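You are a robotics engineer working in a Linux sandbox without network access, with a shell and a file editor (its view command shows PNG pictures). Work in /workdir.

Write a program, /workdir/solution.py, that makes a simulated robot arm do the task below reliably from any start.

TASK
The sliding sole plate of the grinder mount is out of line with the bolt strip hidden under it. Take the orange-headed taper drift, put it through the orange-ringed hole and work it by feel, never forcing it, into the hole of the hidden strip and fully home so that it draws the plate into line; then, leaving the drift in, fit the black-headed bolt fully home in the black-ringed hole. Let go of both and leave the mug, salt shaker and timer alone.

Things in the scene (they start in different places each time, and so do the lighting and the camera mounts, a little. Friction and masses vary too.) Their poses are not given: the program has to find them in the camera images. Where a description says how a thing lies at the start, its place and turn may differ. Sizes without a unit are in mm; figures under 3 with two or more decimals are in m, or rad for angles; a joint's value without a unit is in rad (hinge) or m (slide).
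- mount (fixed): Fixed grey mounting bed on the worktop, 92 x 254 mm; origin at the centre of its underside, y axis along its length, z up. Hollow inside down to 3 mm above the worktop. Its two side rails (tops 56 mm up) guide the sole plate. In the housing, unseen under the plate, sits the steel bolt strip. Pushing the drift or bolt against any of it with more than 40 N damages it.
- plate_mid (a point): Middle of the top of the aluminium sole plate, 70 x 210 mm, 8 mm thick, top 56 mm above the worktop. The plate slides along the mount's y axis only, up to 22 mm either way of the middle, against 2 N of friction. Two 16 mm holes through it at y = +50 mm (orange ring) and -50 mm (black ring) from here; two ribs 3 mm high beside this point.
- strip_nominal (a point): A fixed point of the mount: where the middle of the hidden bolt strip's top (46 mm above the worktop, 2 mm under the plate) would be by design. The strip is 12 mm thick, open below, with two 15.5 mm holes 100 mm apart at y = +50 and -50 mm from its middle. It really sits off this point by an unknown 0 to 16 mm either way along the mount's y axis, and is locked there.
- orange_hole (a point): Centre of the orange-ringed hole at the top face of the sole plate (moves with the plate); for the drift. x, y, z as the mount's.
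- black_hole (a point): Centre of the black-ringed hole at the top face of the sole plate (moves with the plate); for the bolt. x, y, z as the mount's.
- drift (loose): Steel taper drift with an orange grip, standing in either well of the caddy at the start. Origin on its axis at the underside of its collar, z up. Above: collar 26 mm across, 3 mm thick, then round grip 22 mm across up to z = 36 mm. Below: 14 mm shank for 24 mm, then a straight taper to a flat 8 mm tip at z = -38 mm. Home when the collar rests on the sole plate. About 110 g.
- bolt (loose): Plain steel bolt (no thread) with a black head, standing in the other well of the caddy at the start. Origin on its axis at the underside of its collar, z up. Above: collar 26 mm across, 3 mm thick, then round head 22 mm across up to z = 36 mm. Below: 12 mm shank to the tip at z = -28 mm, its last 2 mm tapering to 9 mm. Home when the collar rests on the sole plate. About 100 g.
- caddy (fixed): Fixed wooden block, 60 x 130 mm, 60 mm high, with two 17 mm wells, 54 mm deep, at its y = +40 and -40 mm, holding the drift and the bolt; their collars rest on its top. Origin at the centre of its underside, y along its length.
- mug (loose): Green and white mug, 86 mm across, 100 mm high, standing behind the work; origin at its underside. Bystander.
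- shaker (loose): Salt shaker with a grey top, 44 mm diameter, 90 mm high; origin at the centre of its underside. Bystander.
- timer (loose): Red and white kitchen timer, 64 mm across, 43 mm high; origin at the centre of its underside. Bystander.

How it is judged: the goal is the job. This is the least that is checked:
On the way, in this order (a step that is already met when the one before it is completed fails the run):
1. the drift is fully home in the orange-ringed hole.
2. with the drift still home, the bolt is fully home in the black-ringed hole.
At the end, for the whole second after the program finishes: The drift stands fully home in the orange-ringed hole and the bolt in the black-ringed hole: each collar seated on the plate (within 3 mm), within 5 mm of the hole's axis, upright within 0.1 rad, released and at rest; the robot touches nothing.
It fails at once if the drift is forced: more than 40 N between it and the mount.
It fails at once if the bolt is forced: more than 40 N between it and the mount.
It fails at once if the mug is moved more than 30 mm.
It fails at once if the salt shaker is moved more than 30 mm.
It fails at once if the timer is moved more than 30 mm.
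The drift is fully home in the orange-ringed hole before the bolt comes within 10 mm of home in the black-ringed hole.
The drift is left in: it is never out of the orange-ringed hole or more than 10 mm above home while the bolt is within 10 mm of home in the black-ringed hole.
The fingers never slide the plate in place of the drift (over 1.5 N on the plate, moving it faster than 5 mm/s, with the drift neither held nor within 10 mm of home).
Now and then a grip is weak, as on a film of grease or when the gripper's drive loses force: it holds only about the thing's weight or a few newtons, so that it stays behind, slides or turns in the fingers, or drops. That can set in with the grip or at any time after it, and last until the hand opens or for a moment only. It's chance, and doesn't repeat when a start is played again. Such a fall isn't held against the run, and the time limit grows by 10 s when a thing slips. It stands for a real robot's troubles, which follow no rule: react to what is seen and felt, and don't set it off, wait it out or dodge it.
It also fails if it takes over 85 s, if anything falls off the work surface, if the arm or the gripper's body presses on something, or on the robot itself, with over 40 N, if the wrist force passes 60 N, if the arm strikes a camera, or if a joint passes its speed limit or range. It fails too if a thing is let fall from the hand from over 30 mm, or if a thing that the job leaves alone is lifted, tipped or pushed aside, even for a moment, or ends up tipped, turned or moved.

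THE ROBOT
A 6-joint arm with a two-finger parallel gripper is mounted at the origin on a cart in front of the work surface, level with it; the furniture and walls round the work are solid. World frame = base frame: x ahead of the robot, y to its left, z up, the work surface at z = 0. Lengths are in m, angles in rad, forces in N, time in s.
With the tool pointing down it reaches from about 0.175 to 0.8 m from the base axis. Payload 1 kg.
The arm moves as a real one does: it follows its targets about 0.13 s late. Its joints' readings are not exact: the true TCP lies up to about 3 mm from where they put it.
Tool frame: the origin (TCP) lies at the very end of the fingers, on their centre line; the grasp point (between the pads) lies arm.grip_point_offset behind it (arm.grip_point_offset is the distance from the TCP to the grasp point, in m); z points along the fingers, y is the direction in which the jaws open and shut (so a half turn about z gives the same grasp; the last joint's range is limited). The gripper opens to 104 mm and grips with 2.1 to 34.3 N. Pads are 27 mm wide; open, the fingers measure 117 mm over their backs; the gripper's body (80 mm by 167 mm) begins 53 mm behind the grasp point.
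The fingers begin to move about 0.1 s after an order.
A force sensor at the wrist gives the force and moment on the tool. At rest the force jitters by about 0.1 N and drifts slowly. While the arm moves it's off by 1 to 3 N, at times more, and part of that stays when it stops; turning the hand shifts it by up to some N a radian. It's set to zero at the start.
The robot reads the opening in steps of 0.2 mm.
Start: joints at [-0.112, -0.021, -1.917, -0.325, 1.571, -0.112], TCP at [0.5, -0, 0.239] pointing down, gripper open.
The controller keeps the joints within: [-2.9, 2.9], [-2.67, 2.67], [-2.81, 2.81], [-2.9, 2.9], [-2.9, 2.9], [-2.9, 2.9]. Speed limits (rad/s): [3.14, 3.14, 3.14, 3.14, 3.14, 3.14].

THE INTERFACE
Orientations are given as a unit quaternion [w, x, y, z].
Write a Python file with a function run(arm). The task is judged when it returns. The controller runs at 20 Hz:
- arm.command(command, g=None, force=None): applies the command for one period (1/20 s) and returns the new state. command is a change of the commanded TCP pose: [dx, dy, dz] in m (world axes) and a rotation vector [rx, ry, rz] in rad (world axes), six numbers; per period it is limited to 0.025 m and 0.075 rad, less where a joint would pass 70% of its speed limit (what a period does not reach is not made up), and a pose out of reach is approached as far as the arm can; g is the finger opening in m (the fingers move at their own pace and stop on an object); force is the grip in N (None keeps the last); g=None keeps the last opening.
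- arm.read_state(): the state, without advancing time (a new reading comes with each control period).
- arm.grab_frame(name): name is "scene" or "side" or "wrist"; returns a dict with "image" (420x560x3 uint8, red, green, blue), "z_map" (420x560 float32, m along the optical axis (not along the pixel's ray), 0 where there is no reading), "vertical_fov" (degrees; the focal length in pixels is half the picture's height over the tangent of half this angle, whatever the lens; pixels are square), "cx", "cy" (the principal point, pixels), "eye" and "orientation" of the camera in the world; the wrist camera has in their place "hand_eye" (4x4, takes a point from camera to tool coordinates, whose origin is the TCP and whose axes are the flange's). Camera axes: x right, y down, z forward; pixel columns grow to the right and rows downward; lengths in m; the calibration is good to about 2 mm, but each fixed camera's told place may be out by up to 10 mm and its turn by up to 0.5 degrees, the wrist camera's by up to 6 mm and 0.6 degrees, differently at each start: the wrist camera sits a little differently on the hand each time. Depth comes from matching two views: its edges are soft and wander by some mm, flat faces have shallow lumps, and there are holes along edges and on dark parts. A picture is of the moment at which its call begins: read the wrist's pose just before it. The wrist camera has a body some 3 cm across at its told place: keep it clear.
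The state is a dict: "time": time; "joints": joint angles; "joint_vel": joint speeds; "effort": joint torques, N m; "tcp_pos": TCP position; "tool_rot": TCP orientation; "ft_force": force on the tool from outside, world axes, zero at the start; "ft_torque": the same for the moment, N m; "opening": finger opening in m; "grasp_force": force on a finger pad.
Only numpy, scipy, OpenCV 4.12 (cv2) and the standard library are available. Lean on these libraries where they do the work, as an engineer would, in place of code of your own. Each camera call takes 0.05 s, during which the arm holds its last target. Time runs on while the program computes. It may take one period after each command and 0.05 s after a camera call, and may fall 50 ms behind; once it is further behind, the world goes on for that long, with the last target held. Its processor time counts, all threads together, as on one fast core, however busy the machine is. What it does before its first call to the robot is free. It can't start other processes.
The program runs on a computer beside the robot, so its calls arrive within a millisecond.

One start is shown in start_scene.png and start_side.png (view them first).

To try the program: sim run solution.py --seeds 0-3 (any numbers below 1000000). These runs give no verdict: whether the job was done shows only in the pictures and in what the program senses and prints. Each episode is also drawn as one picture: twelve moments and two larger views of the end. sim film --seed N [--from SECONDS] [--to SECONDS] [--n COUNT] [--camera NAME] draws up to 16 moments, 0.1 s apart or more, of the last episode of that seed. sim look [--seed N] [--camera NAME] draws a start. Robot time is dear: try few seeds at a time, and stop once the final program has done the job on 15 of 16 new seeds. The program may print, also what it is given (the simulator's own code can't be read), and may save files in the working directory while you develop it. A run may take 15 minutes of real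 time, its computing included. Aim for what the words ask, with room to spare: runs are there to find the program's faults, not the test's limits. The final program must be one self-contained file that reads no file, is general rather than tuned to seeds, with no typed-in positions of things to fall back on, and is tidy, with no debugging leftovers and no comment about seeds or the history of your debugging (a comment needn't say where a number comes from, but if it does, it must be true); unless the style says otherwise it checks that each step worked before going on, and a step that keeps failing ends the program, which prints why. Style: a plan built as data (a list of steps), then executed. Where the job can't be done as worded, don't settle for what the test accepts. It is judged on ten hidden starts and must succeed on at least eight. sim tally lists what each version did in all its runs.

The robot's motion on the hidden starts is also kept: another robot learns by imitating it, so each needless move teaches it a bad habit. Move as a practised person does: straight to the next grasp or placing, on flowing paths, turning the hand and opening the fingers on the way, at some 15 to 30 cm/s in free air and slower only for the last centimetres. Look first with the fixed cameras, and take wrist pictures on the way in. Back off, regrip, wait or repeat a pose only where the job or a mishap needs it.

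View /workdir/start_scene.png

View /workdir/start_side.png

```bash
cd /workdir; ls -la; sim --help; sim run --help; sim look --help; sim film --help; nproc; python3 -V
```

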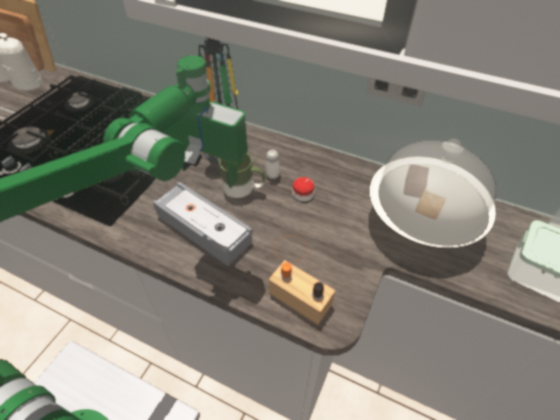

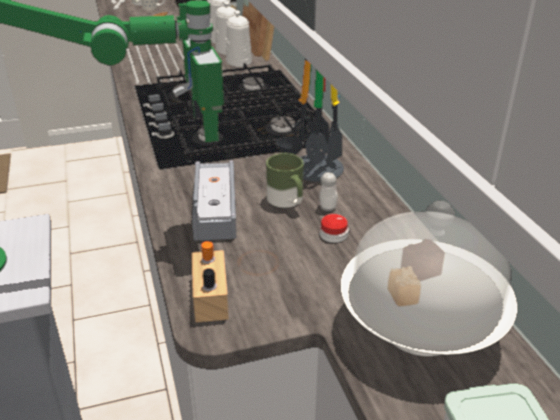

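```text
total 660
drwxr-xr-x  3 agent agent   4096 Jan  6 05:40 .
drwxr-xr-x 23 root  root    4096 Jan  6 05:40 ..
drwxr-xr-x  2 agent agent   4096 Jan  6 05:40 pics
-rw-r--r--  1 agent agent 295420 Jan  1  1970 start_scene.png
-rw-r--r--  1 agent agent 363542 Jan  1  1970 start_side.png
usage: sim [-h] {run,look,film,tally} ...

positional arguments:
  {run,look,film,tally}

options:
  -h, --help            show this help message and exit
usage: sim run [-h] [--seeds SEEDS] [--film] program

positional arguments:
  program

options:
  -h, --help     show this help message and exit
  --seeds SEEDS
  --film
usage: sim look [-h] [--seed SEED] [--camera CAMERA]

options:
  -h, --help       show this help message and exit
  --seed SEED
  --camera CAMERA
usage: sim film [-h] [--seed SEED] [--from START] [--to STOP] [--n N]
                [--camera CAMERA]

options:
  -h, --help       show this help message and exit
  --seed SEED
  --from START
  --to STOP
  --n N
  --camera CAMERA
4
Python 3.13.15
```

```bash
cd /workdir; for s in 1 2 3 4 5 6; do sim look --seed $s; done; sim look --seed 1 --camera wrist; ls pics; sim tally; python3 -c "import cv2,scipy,matplotlib;print('ok')"
```

```text
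picture: /workdir/pics/look_1.png
picture: /workdir/pics/look_2.png
picture: /workdir/pics/look_3.png
picture: /workdir/pics/look_4.png
picture: /workdir/pics/look_5.png
picture: /workdir/pics/look_6.png
picture: /workdir/pics/look_7.png
look_1.png
look_2.png
look_3.png
look_4.png
look_5.png
look_6.png
look_7.png
no runs yet
Traceback (most recent call last):
  File "<string>", line 1, in <module>
    import cv2,scipy,matplotlib;print('ok')
    ^^^^^^^^^^^^^^^^^^^^^^^^^^^
ModuleNotFoundError: No module named 'matplotlib'
```

```bash
cd /workdir; python3 -c "
import cv2,numpy as np
im=[cv2.imread(f'pics/look_{i}.png') for i in range(1,8)]
print([i.shape for i in im])
cv2.imwrite('m.png',np.vstack([np.hstack(im[0:3]),np.hstack(im[3:6])]))"
```

View /workdir/m.png

View /workdir/pics/look_7.png

```text
[(420, 560, 3), (420, 560, 3), (420, 560, 3), (420, 560, 3), (420, 560, 3), (420, 560, 3), (420, 560, 3)]
```

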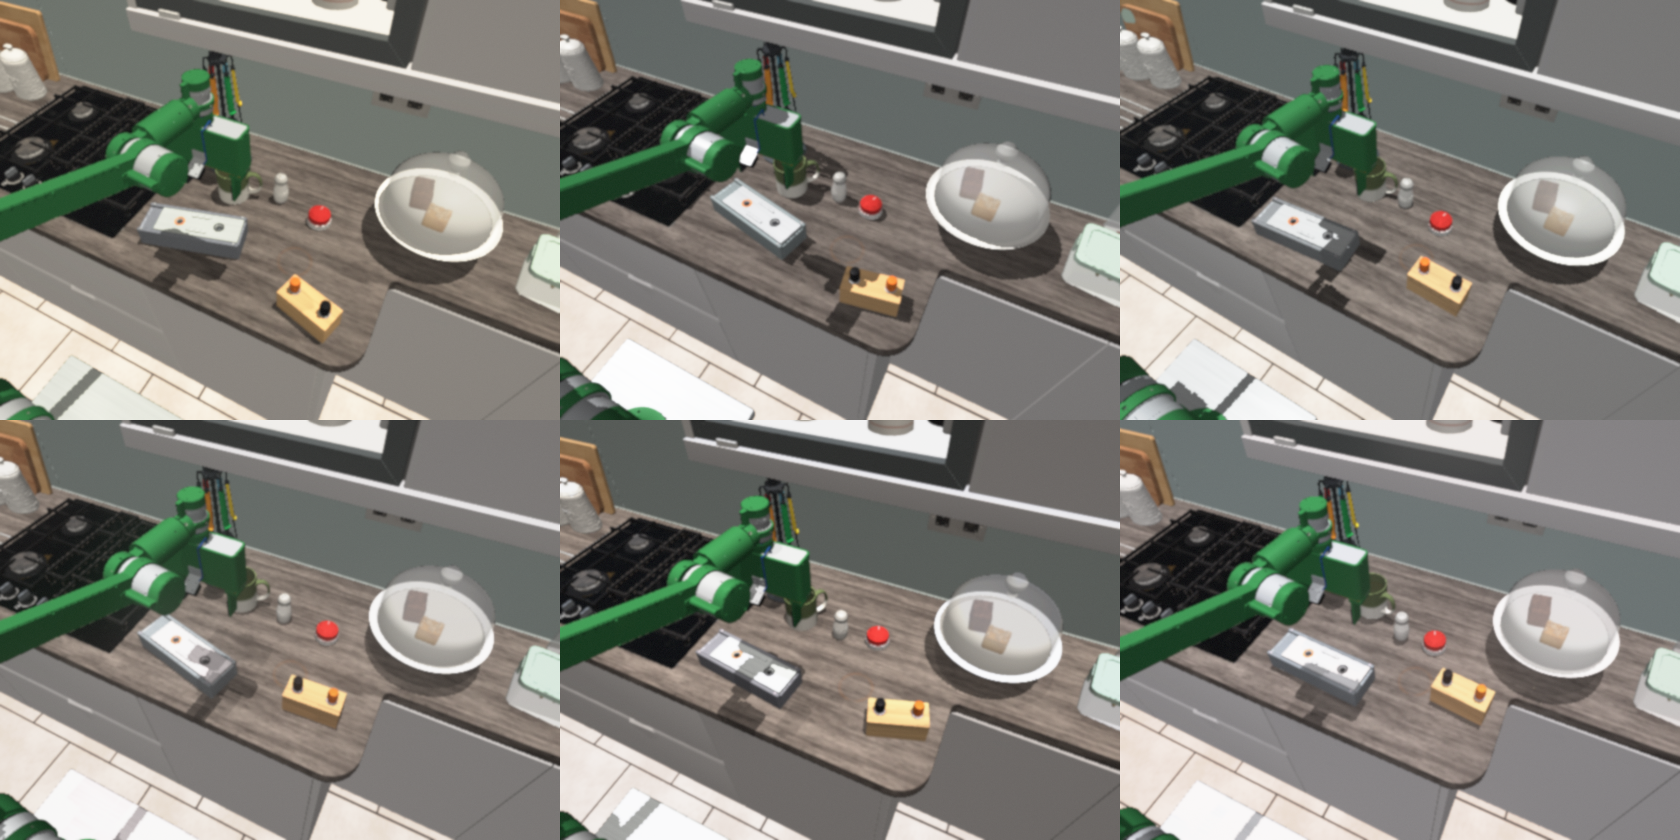

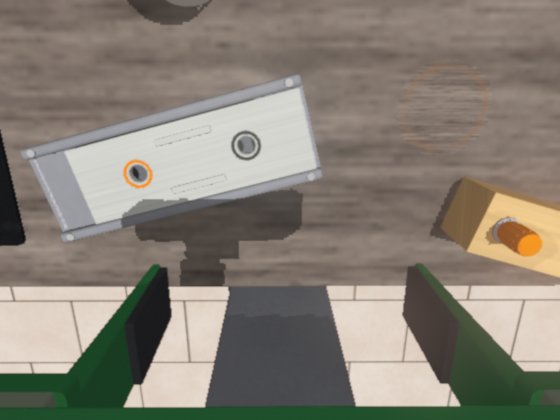

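```bash
cd /workdir; mkdir -p data; cat > grab.py <<'E'
import numpy as np, pickle, time
def run(arm):
    out={}
    out['state']=arm.read_state()
    for n in ('scene','side','wrist'):
        out[n]=arm.grab_frame(n)
    print(out['state'], arm.grip_point_offset)
    for n in ('scene','side','wrist'):
        print(n,{k:v for k,v in out[n].items() if k not in('image','z_map')})
    pickle.dump(out,open('data/start_%d.pkl'%int(abs(out['scene']['eye'][0])*1e6),'wb'))
E
sim run grab.py --seeds 0-5; ls -lt data
```

```text
seed 0: ran (1.45 s)
  peaks (forces smoothed over 0.04 s; joint_speed as a share of its limit): {'wrist_N': 0.01, 'joint_speed': 0.0}
  printed:
    {'time': 0.0, 'joints': array([-0.11181551, -0.01917317, -1.9165408 , -0.32011627,  1.57113659,
           -0.11186459]), 'joint_vel': array([ 8.67905915e-04, -6.47242652e-04, -1.33188236e-03, -1.09943094e-03,
           -1.12859304e-03,  1.28989551e-05]), 'effort': array([ 8.52096439e-03, -8.48125669e+00,  1.01366666e+01, -1.86048589e+00,
           -2.58479318e-03,  4.32968992e-03]), 'tcp_pos': array([4.99012667e-01, 1.59866523e-04, 2.36999614e-01]), 'tool_rot': array([-5.29279883e-04,  9.99994777e-01,  2.39918629e-05, -3.18835792e-03]), 'ft_force': array([0., 0., 0.]), 'ft_torque': array([-5.54048008e-05, -7.79563248e-04,  4.71565916e-04]), 'grasp_force': 0.0, 'opening': 0.103733} 0.0115
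    scene {'vertical_fov': 54.632581304501485, 'cx': 276.8970335829838, 'cy': 207.14647423794975, 'eye': array([ 0.02365375, -0.3931576 ,  0.82019011]), 'orientation': array([-0.30235744,  0.78687887, -0.50751614,  0.17840679])}
    side {'vertical_fov': 37.54715758123797, 'cx': 281.1652887251542, 'cy': 209.42824193279034, 'eye': array([ 0.28764657, -1.13255731,  0.78504365]), 'orientation': array([-0.46985416,  0.86769975, -0.14791695,  0.06674415])}
    wrist {'vertical_fov': 58.51469398152346, 'cx': 274.43877998993923, 'cy': 206.49811819930645, 'hand_eye': array([[-9.44085626e-04, -9.49078081e-01, -3.15039529e-01,
             8.48158811e-02],
           [ 9.99999441e-01, -7.46259612e-04, -7.48561487e-04,
            -9.86454929e-03],
           [ 4.75342022e-04, -3.15040060e-01,  9.49078255e-01,
            -1.47116895e-01],
           [ 0.00000000e+00,  0.00000000e+00,  0.00000000e+00,
             1.00000000e+00]])}
seed 1: ran (1.45 s)
  peaks (forces smoothed over 0.04 s; joint_speed as a share of its limit): {'wrist_N': 0.01, 'joint_speed': 0.0}
  printed:
    {'time': 0.0, 'joints': array([-0.11180835, -0.01916661, -1.91655078, -0.32012339,  1.57113861,
           -0.11184566]), 'joint_vel': array([-0.00036807,  0.00022404, -0.00106827, -0.00042995,  0.00231075,
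            0.00157242]), 'effort': array([ 1.08407192e-02, -8.49528424e+00,  1.01419611e+01, -1.85889725e+00,
            9.23616102e-03,  1.00124547e-02]), 'tcp_pos': array([4.99011160e-01, 1.64024600e-04, 2.36992481e-01]), 'tool_rot': array([-5.30767851e-04,  9.99994762e-01,  1.81025448e-05, -3.19292943e-03]), 'ft_force': array([0., 0., 0.]), 'ft_torque': array([0.00903558, 0.00602337, 0.00340471]), 'grasp_force': 0.0, 'opening': 0.103733} 0.0115
    scene {'vertical_fov': 54.632581304501485, 'cx': 276.8970335829838, 'cy': 207.14647423794975, 'eye': array([ 0.04155531, -0.37360437,  0.81902841]), 'orientation': array([-0.30556129,  0.79199612, -0.49420114,  0.18745579])}
    side {'vertical_fov': 37.54715758123797, 'cx': 281.1652887251542, 'cy': 209.42824193279034, 'eye': array([ 0.30534047, -1.12798151,  0.80872692]), 'orientation': array([-0.45432283,  0.87736309, -0.13936805,  0.06634239])}
    wrist {'vertical_fov': 58.51469398152346, 'cx': 274.43877998993923, 'cy': 206.49811819930645, 'hand_eye': array([[-9.44085626e-04, -9.49078081e-01, -3.15039529e-01,
             8.48160743e-02],
           [ 9.99999441e-01, -7.46259612e-04, -7.48561487e-04,
            -9.86423093e-03],
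           [ 4.75342022e-04, -3.15040060e-01,  9.49078255e-01,
            -1.47120135e-01],
           [ 0.00000000e+00,  0.00000000e+00,  0.00000000e+00,
             1.00000000e+00]])}
seed 2: ran (1.45 s)
  peaks (forces smoothed over 0.04 s; joint_speed as a share of its limit): {'wrist_N': 0.01, 'joint_speed': 0.0}
  printed:
    {'time': 0.0, 'joints': array([-0.11179872, -0.01916637, -1.91654617, -0.32011693,  1.57113083,
           -0.11183992]), 'joint_vel': array([-0.00059096, -0.00089188,  0.00159459,  0.00028931,  0.00144471,
           -0.00130133]), 'effort': array([ 8.55939354e-03, -8.50471371e+00,  1.01362486e+01, -1.86069914e+00,
           -1.61413426e-03, -7.65489969e-03]), 'tcp_pos': array([4.99011138e-01, 1.67220634e-04, 2.36993645e-01]), 'tool_rot': array([-5.26992392e-04,  9.99994759e-01,  2.00601653e-05, -3.19441025e-03]), 'ft_force': array([0., 0., 0.]), 'ft_torque': array([-0.00013871,  0.00131267,  0.00098988]), 'grasp_force': 0.0, 'opening': 0.103733} 0.0115
    scene {'vertical_fov': 54.632581304501485, 'cx': 276.8970335829838, 'cy': 207.14647423794975, 'eye': array([ 0.01770701, -0.39023465,  0.8248164 ]), 'orientation': array([-0.29999371,  0.79399271, -0.49510454,  0.18560938])}
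    side {'vertical_fov': 37.54715758123797, 'cx': 281.1652887251542, 'cy': 209.42824193279034, 'eye': array([ 0.31152614, -1.13056997,  0.80452146]), 'orientation': array([-0.47350437,  0.86702282, -0.139222  ,  0.0684272 ])}
    wrist {'vertical_fov': 58.51469398152346, 'cx': 274.43877998993923, 'cy': 206.49811819930645, 'hand_eye': array([[-9.44085626e-04, -9.49078081e-01, -3.15039529e-01,
             8.48125160e-02],
           [ 9.99999441e-01, -7.46259612e-04, -7.48561487e-04,
            -9.86321960e-03],
           [ 4.75342022e-04, -3.15040060e-01,  9.49078255e-01,
            -1.47124414e-01],
           [ 0.00000000e+00,  0.00000000e+00,  0.00000000e+00,
             1.00000000e+00]])}
seed 3: ran (1.45 s)
  peaks (forces smoothed over 0.04 s; joint_speed as a share of its limit): {'wrist_N': 0.01, 'joint_speed': 0.0}
  printed:
    {'time': 0.0, 'joints': array([-0.11180566, -0.01916766, -1.91655332, -0.32011775,  1.57114824,
           -0.11184943]), 'joint_vel': array([-8.85306228e-04,  8.01989122e-04,  6.53595674e-04,  6.45097869e-04,
            8.62654779e-06, -8.81605481e-04]), 'effort': array([-3.93916010e-04, -8.52055616e+00,  1.01338386e+01, -1.84869779e+00,
            3.43382134e-03, -1.48330846e-03]), 'tcp_pos': array([4.99009374e-01, 1.67562329e-04, 2.36990822e-01]), 'tool_rot': array([-5.35953092e-04,  9.99994749e-01,  2.13169735e-05, -3.19594142e-03]), 'ft_force': array([0., 0., 0.]), 'ft_torque': array([-0.00711321,  0.00111412,  0.00542258]), 'grasp_force': 0.0, 'opening': 0.103733} 0.0115
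    scene {'vertical_fov': 54.632581304501485, 'cx': 276.8970335829838, 'cy': 207.14647423794975, 'eye': array([ 0.02856152, -0.37765515,  0.82936997]), 'orientation': array([-0.30072378,  0.8064647 , -0.47277137,  0.1888574 ])}
    side {'vertical_fov': 37.54715758123797, 'cx': 281.1652887251542, 'cy': 209.42824193279034, 'eye': array([ 0.28717125, -1.13124062,  0.80191654]), 'orientation': array([-0.46187931,  0.87384665, -0.12729916,  0.08279173])}
    wrist {'vertical_fov': 58.51469398152346, 'cx': 274.43877998993923, 'cy': 206.49811819930645, 'hand_eye': array([[-9.44085626e-04, -9.49078081e-01, -3.15039529e-01,
             8.48145600e-02],
           [ 9.99999441e-01, -7.46259612e-04, -7.48561487e-04,
            -9.86414034e-03],
           [ 4.75342022e-04, -3.15040060e-01,  9.49078255e-01,
            -1.47118944e-01],
           [ 0.00000000e+00,  0.00000000e+00,  0.00000000e+00,
             1.00000000e+00]])}
seed 4: ran (1.45 s)
  peaks (forces smoothed over 0.04 s; joint_speed as a share of its limit): {'wrist_N': 0.01, 'joint_speed': 0.0}
  printed:
    {'time': 0.0, 'joints': array([-0.11180667, -0.01916631, -1.91654819, -0.32011201,  1.5711401 ,
           -0.11184992]), 'joint_vel': array([-2.21205138e-04,  3.32205003e-04, -5.03862193e-05, -1.15336755e-03,
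           -4.63226942e-04,  4.38055415e-04]), 'effort': array([ 6.69381807e-03, -8.51301368e+00,  1.01337907e+01, -1.85645699e+00,
           -1.11808912e-02, -5.80306964e-03]), 'tcp_pos': array([4.99009693e-01, 1.65339831e-04, 2.36991818e-01]), 'tool_rot': array([-5.32021258e-04,  9.99994747e-01,  2.10713699e-05, -3.19736646e-03]), 'ft_force': array([0., 0., 0.]), 'ft_torque': array([ 0.00126183, -0.00236004,  0.01104382]), 'grasp_force': 0.0, 'opening': 0.103733} 0.0115
    scene {'vertical_fov': 54.632581304501485, 'cx': 276.8970335829838, 'cy': 207.14647423794975, 'eye': array([ 0.03462226, -0.36805791,  0.84426229]), 'orientation': array([-0.2894739 ,  0.79474418, -0.50071683,  0.18403588])}
    side {'vertical_fov': 37.54715758123797, 'cx': 281.1652887251542, 'cy': 209.42824193279034, 'eye': array([ 0.29417277, -1.12808832,  0.80940064]), 'orientation': array([-0.46291772,  0.872799  , -0.13281787,  0.07930005])}
    wrist {'vertical_fov': 58.51469398152346, 'cx': 274.43877998993923, 'cy': 206.49811819930645, 'hand_eye': array([[-9.44085626e-04, -9.49078081e-01, -3.15039529e-01,
             8.48175126e-02],
           [ 9.99999441e-01, -7.46259612e-04, -7.48561487e-04,
            -9.86443075e-03],
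           [ 4.75342022e-04, -3.15040060e-01,  9.49078255e-01,
            -1.47120183e-01],
           [ 0.00000000e+00,  0.00000000e+00,  0.00000000e+00,
             1.00000000e+00]])}
seed 5: ran (1.45 s)
  peaks (forces smoothed over 0.04 s; joint_speed as a share of its limit): {'wrist_N': 0.01, 'joint_speed': 0.0}
  printed:
    {'time': 0.0, 'joints': array([-0.11180512, -0.0191739 , -1.91655005, -0.32012866,  1.57114146,
           -0.11185891]), 'joint_vel': array([ 4.59806949e-04,  1.79527331e-03, -4.13376019e-04, -1.95081337e-03,
            9.12569162e-04, -1.52031511e-05]), 'effort': array([ 7.75193820e-03, -8.53261965e+00,  1.01230761e+01, -1.85152650e+00,
           -1.40519998e-02,  5.03102438e-03]), 'tcp_pos': array([4.99012330e-01, 1.66095722e-04, 2.36997295e-01]), 'tool_rot': array([-5.31460023e-04,  9.99994783e-01,  2.63383281e-05, -3.18617104e-03]), 'ft_force': array([0., 0., 0.]), 'ft_torque': array([-0.01062847, -0.00373815, -0.00090676]), 'grasp_force': 0.0, 'opening': 0.103733} 0.0115
    scene {'vertical_fov': 54.632581304501485, 'cx': 276.8970335829838, 'cy': 207.14647423794975, 'eye': array([ 0.03246529, -0.3629693 ,  0.81979293]), 'orientation': array([-0.31046055,  0.7837079 , -0.50185134,  0.19380767])}
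    side {'vertical_fov': 37.54715758123797, 'cx': 281.1652887251542, 'cy': 209.42824193279034, 'eye': array([ 0.31409566, -1.13856761,  0.79682668]), 'orientation': array([-0.47229124,  0.8696419 , -0.13022927,  0.06086293])}
    wrist {'vertical_fov': 58.51469398152346, 'cx': 274.43877998993923, 'cy': 206.49811819930645, 'hand_eye': array([[-9.44085626e-04, -9.49078081e-01, -3.15039529e-01,
             8.48122006e-02],
           [ 9.99999441e-01, -7.46259612e-04, -7.48561487e-04,
            -9.86341597e-03],
           [ 4.75342022e-04, -3.15040060e-01,  9.49078255e-01,
            -1.47122309e-01],
           [ 0.00000000e+00,  0.00000000e+00,  0.00000000e+00,
             1.00000000e+00]])}
6 run
total 28968
-rw-r--r-- 1 agent agent 4940880 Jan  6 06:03 start_32465.pkl
-rw-r--r-- 1 agent agent 4940880 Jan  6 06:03 start_34622.pkl
-rw-r--r-- 1 agent agent 4940880 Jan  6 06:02 start_28561.pkl
-rw-r--r-- 1 agent agent 4940880 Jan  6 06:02 start_23653.pkl
-rw-r--r-- 1 agent agent 4940880 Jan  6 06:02 start_17707.pkl
-rw-r--r-- 1 agent agent 4940880 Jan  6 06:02 start_41555.pkl
```

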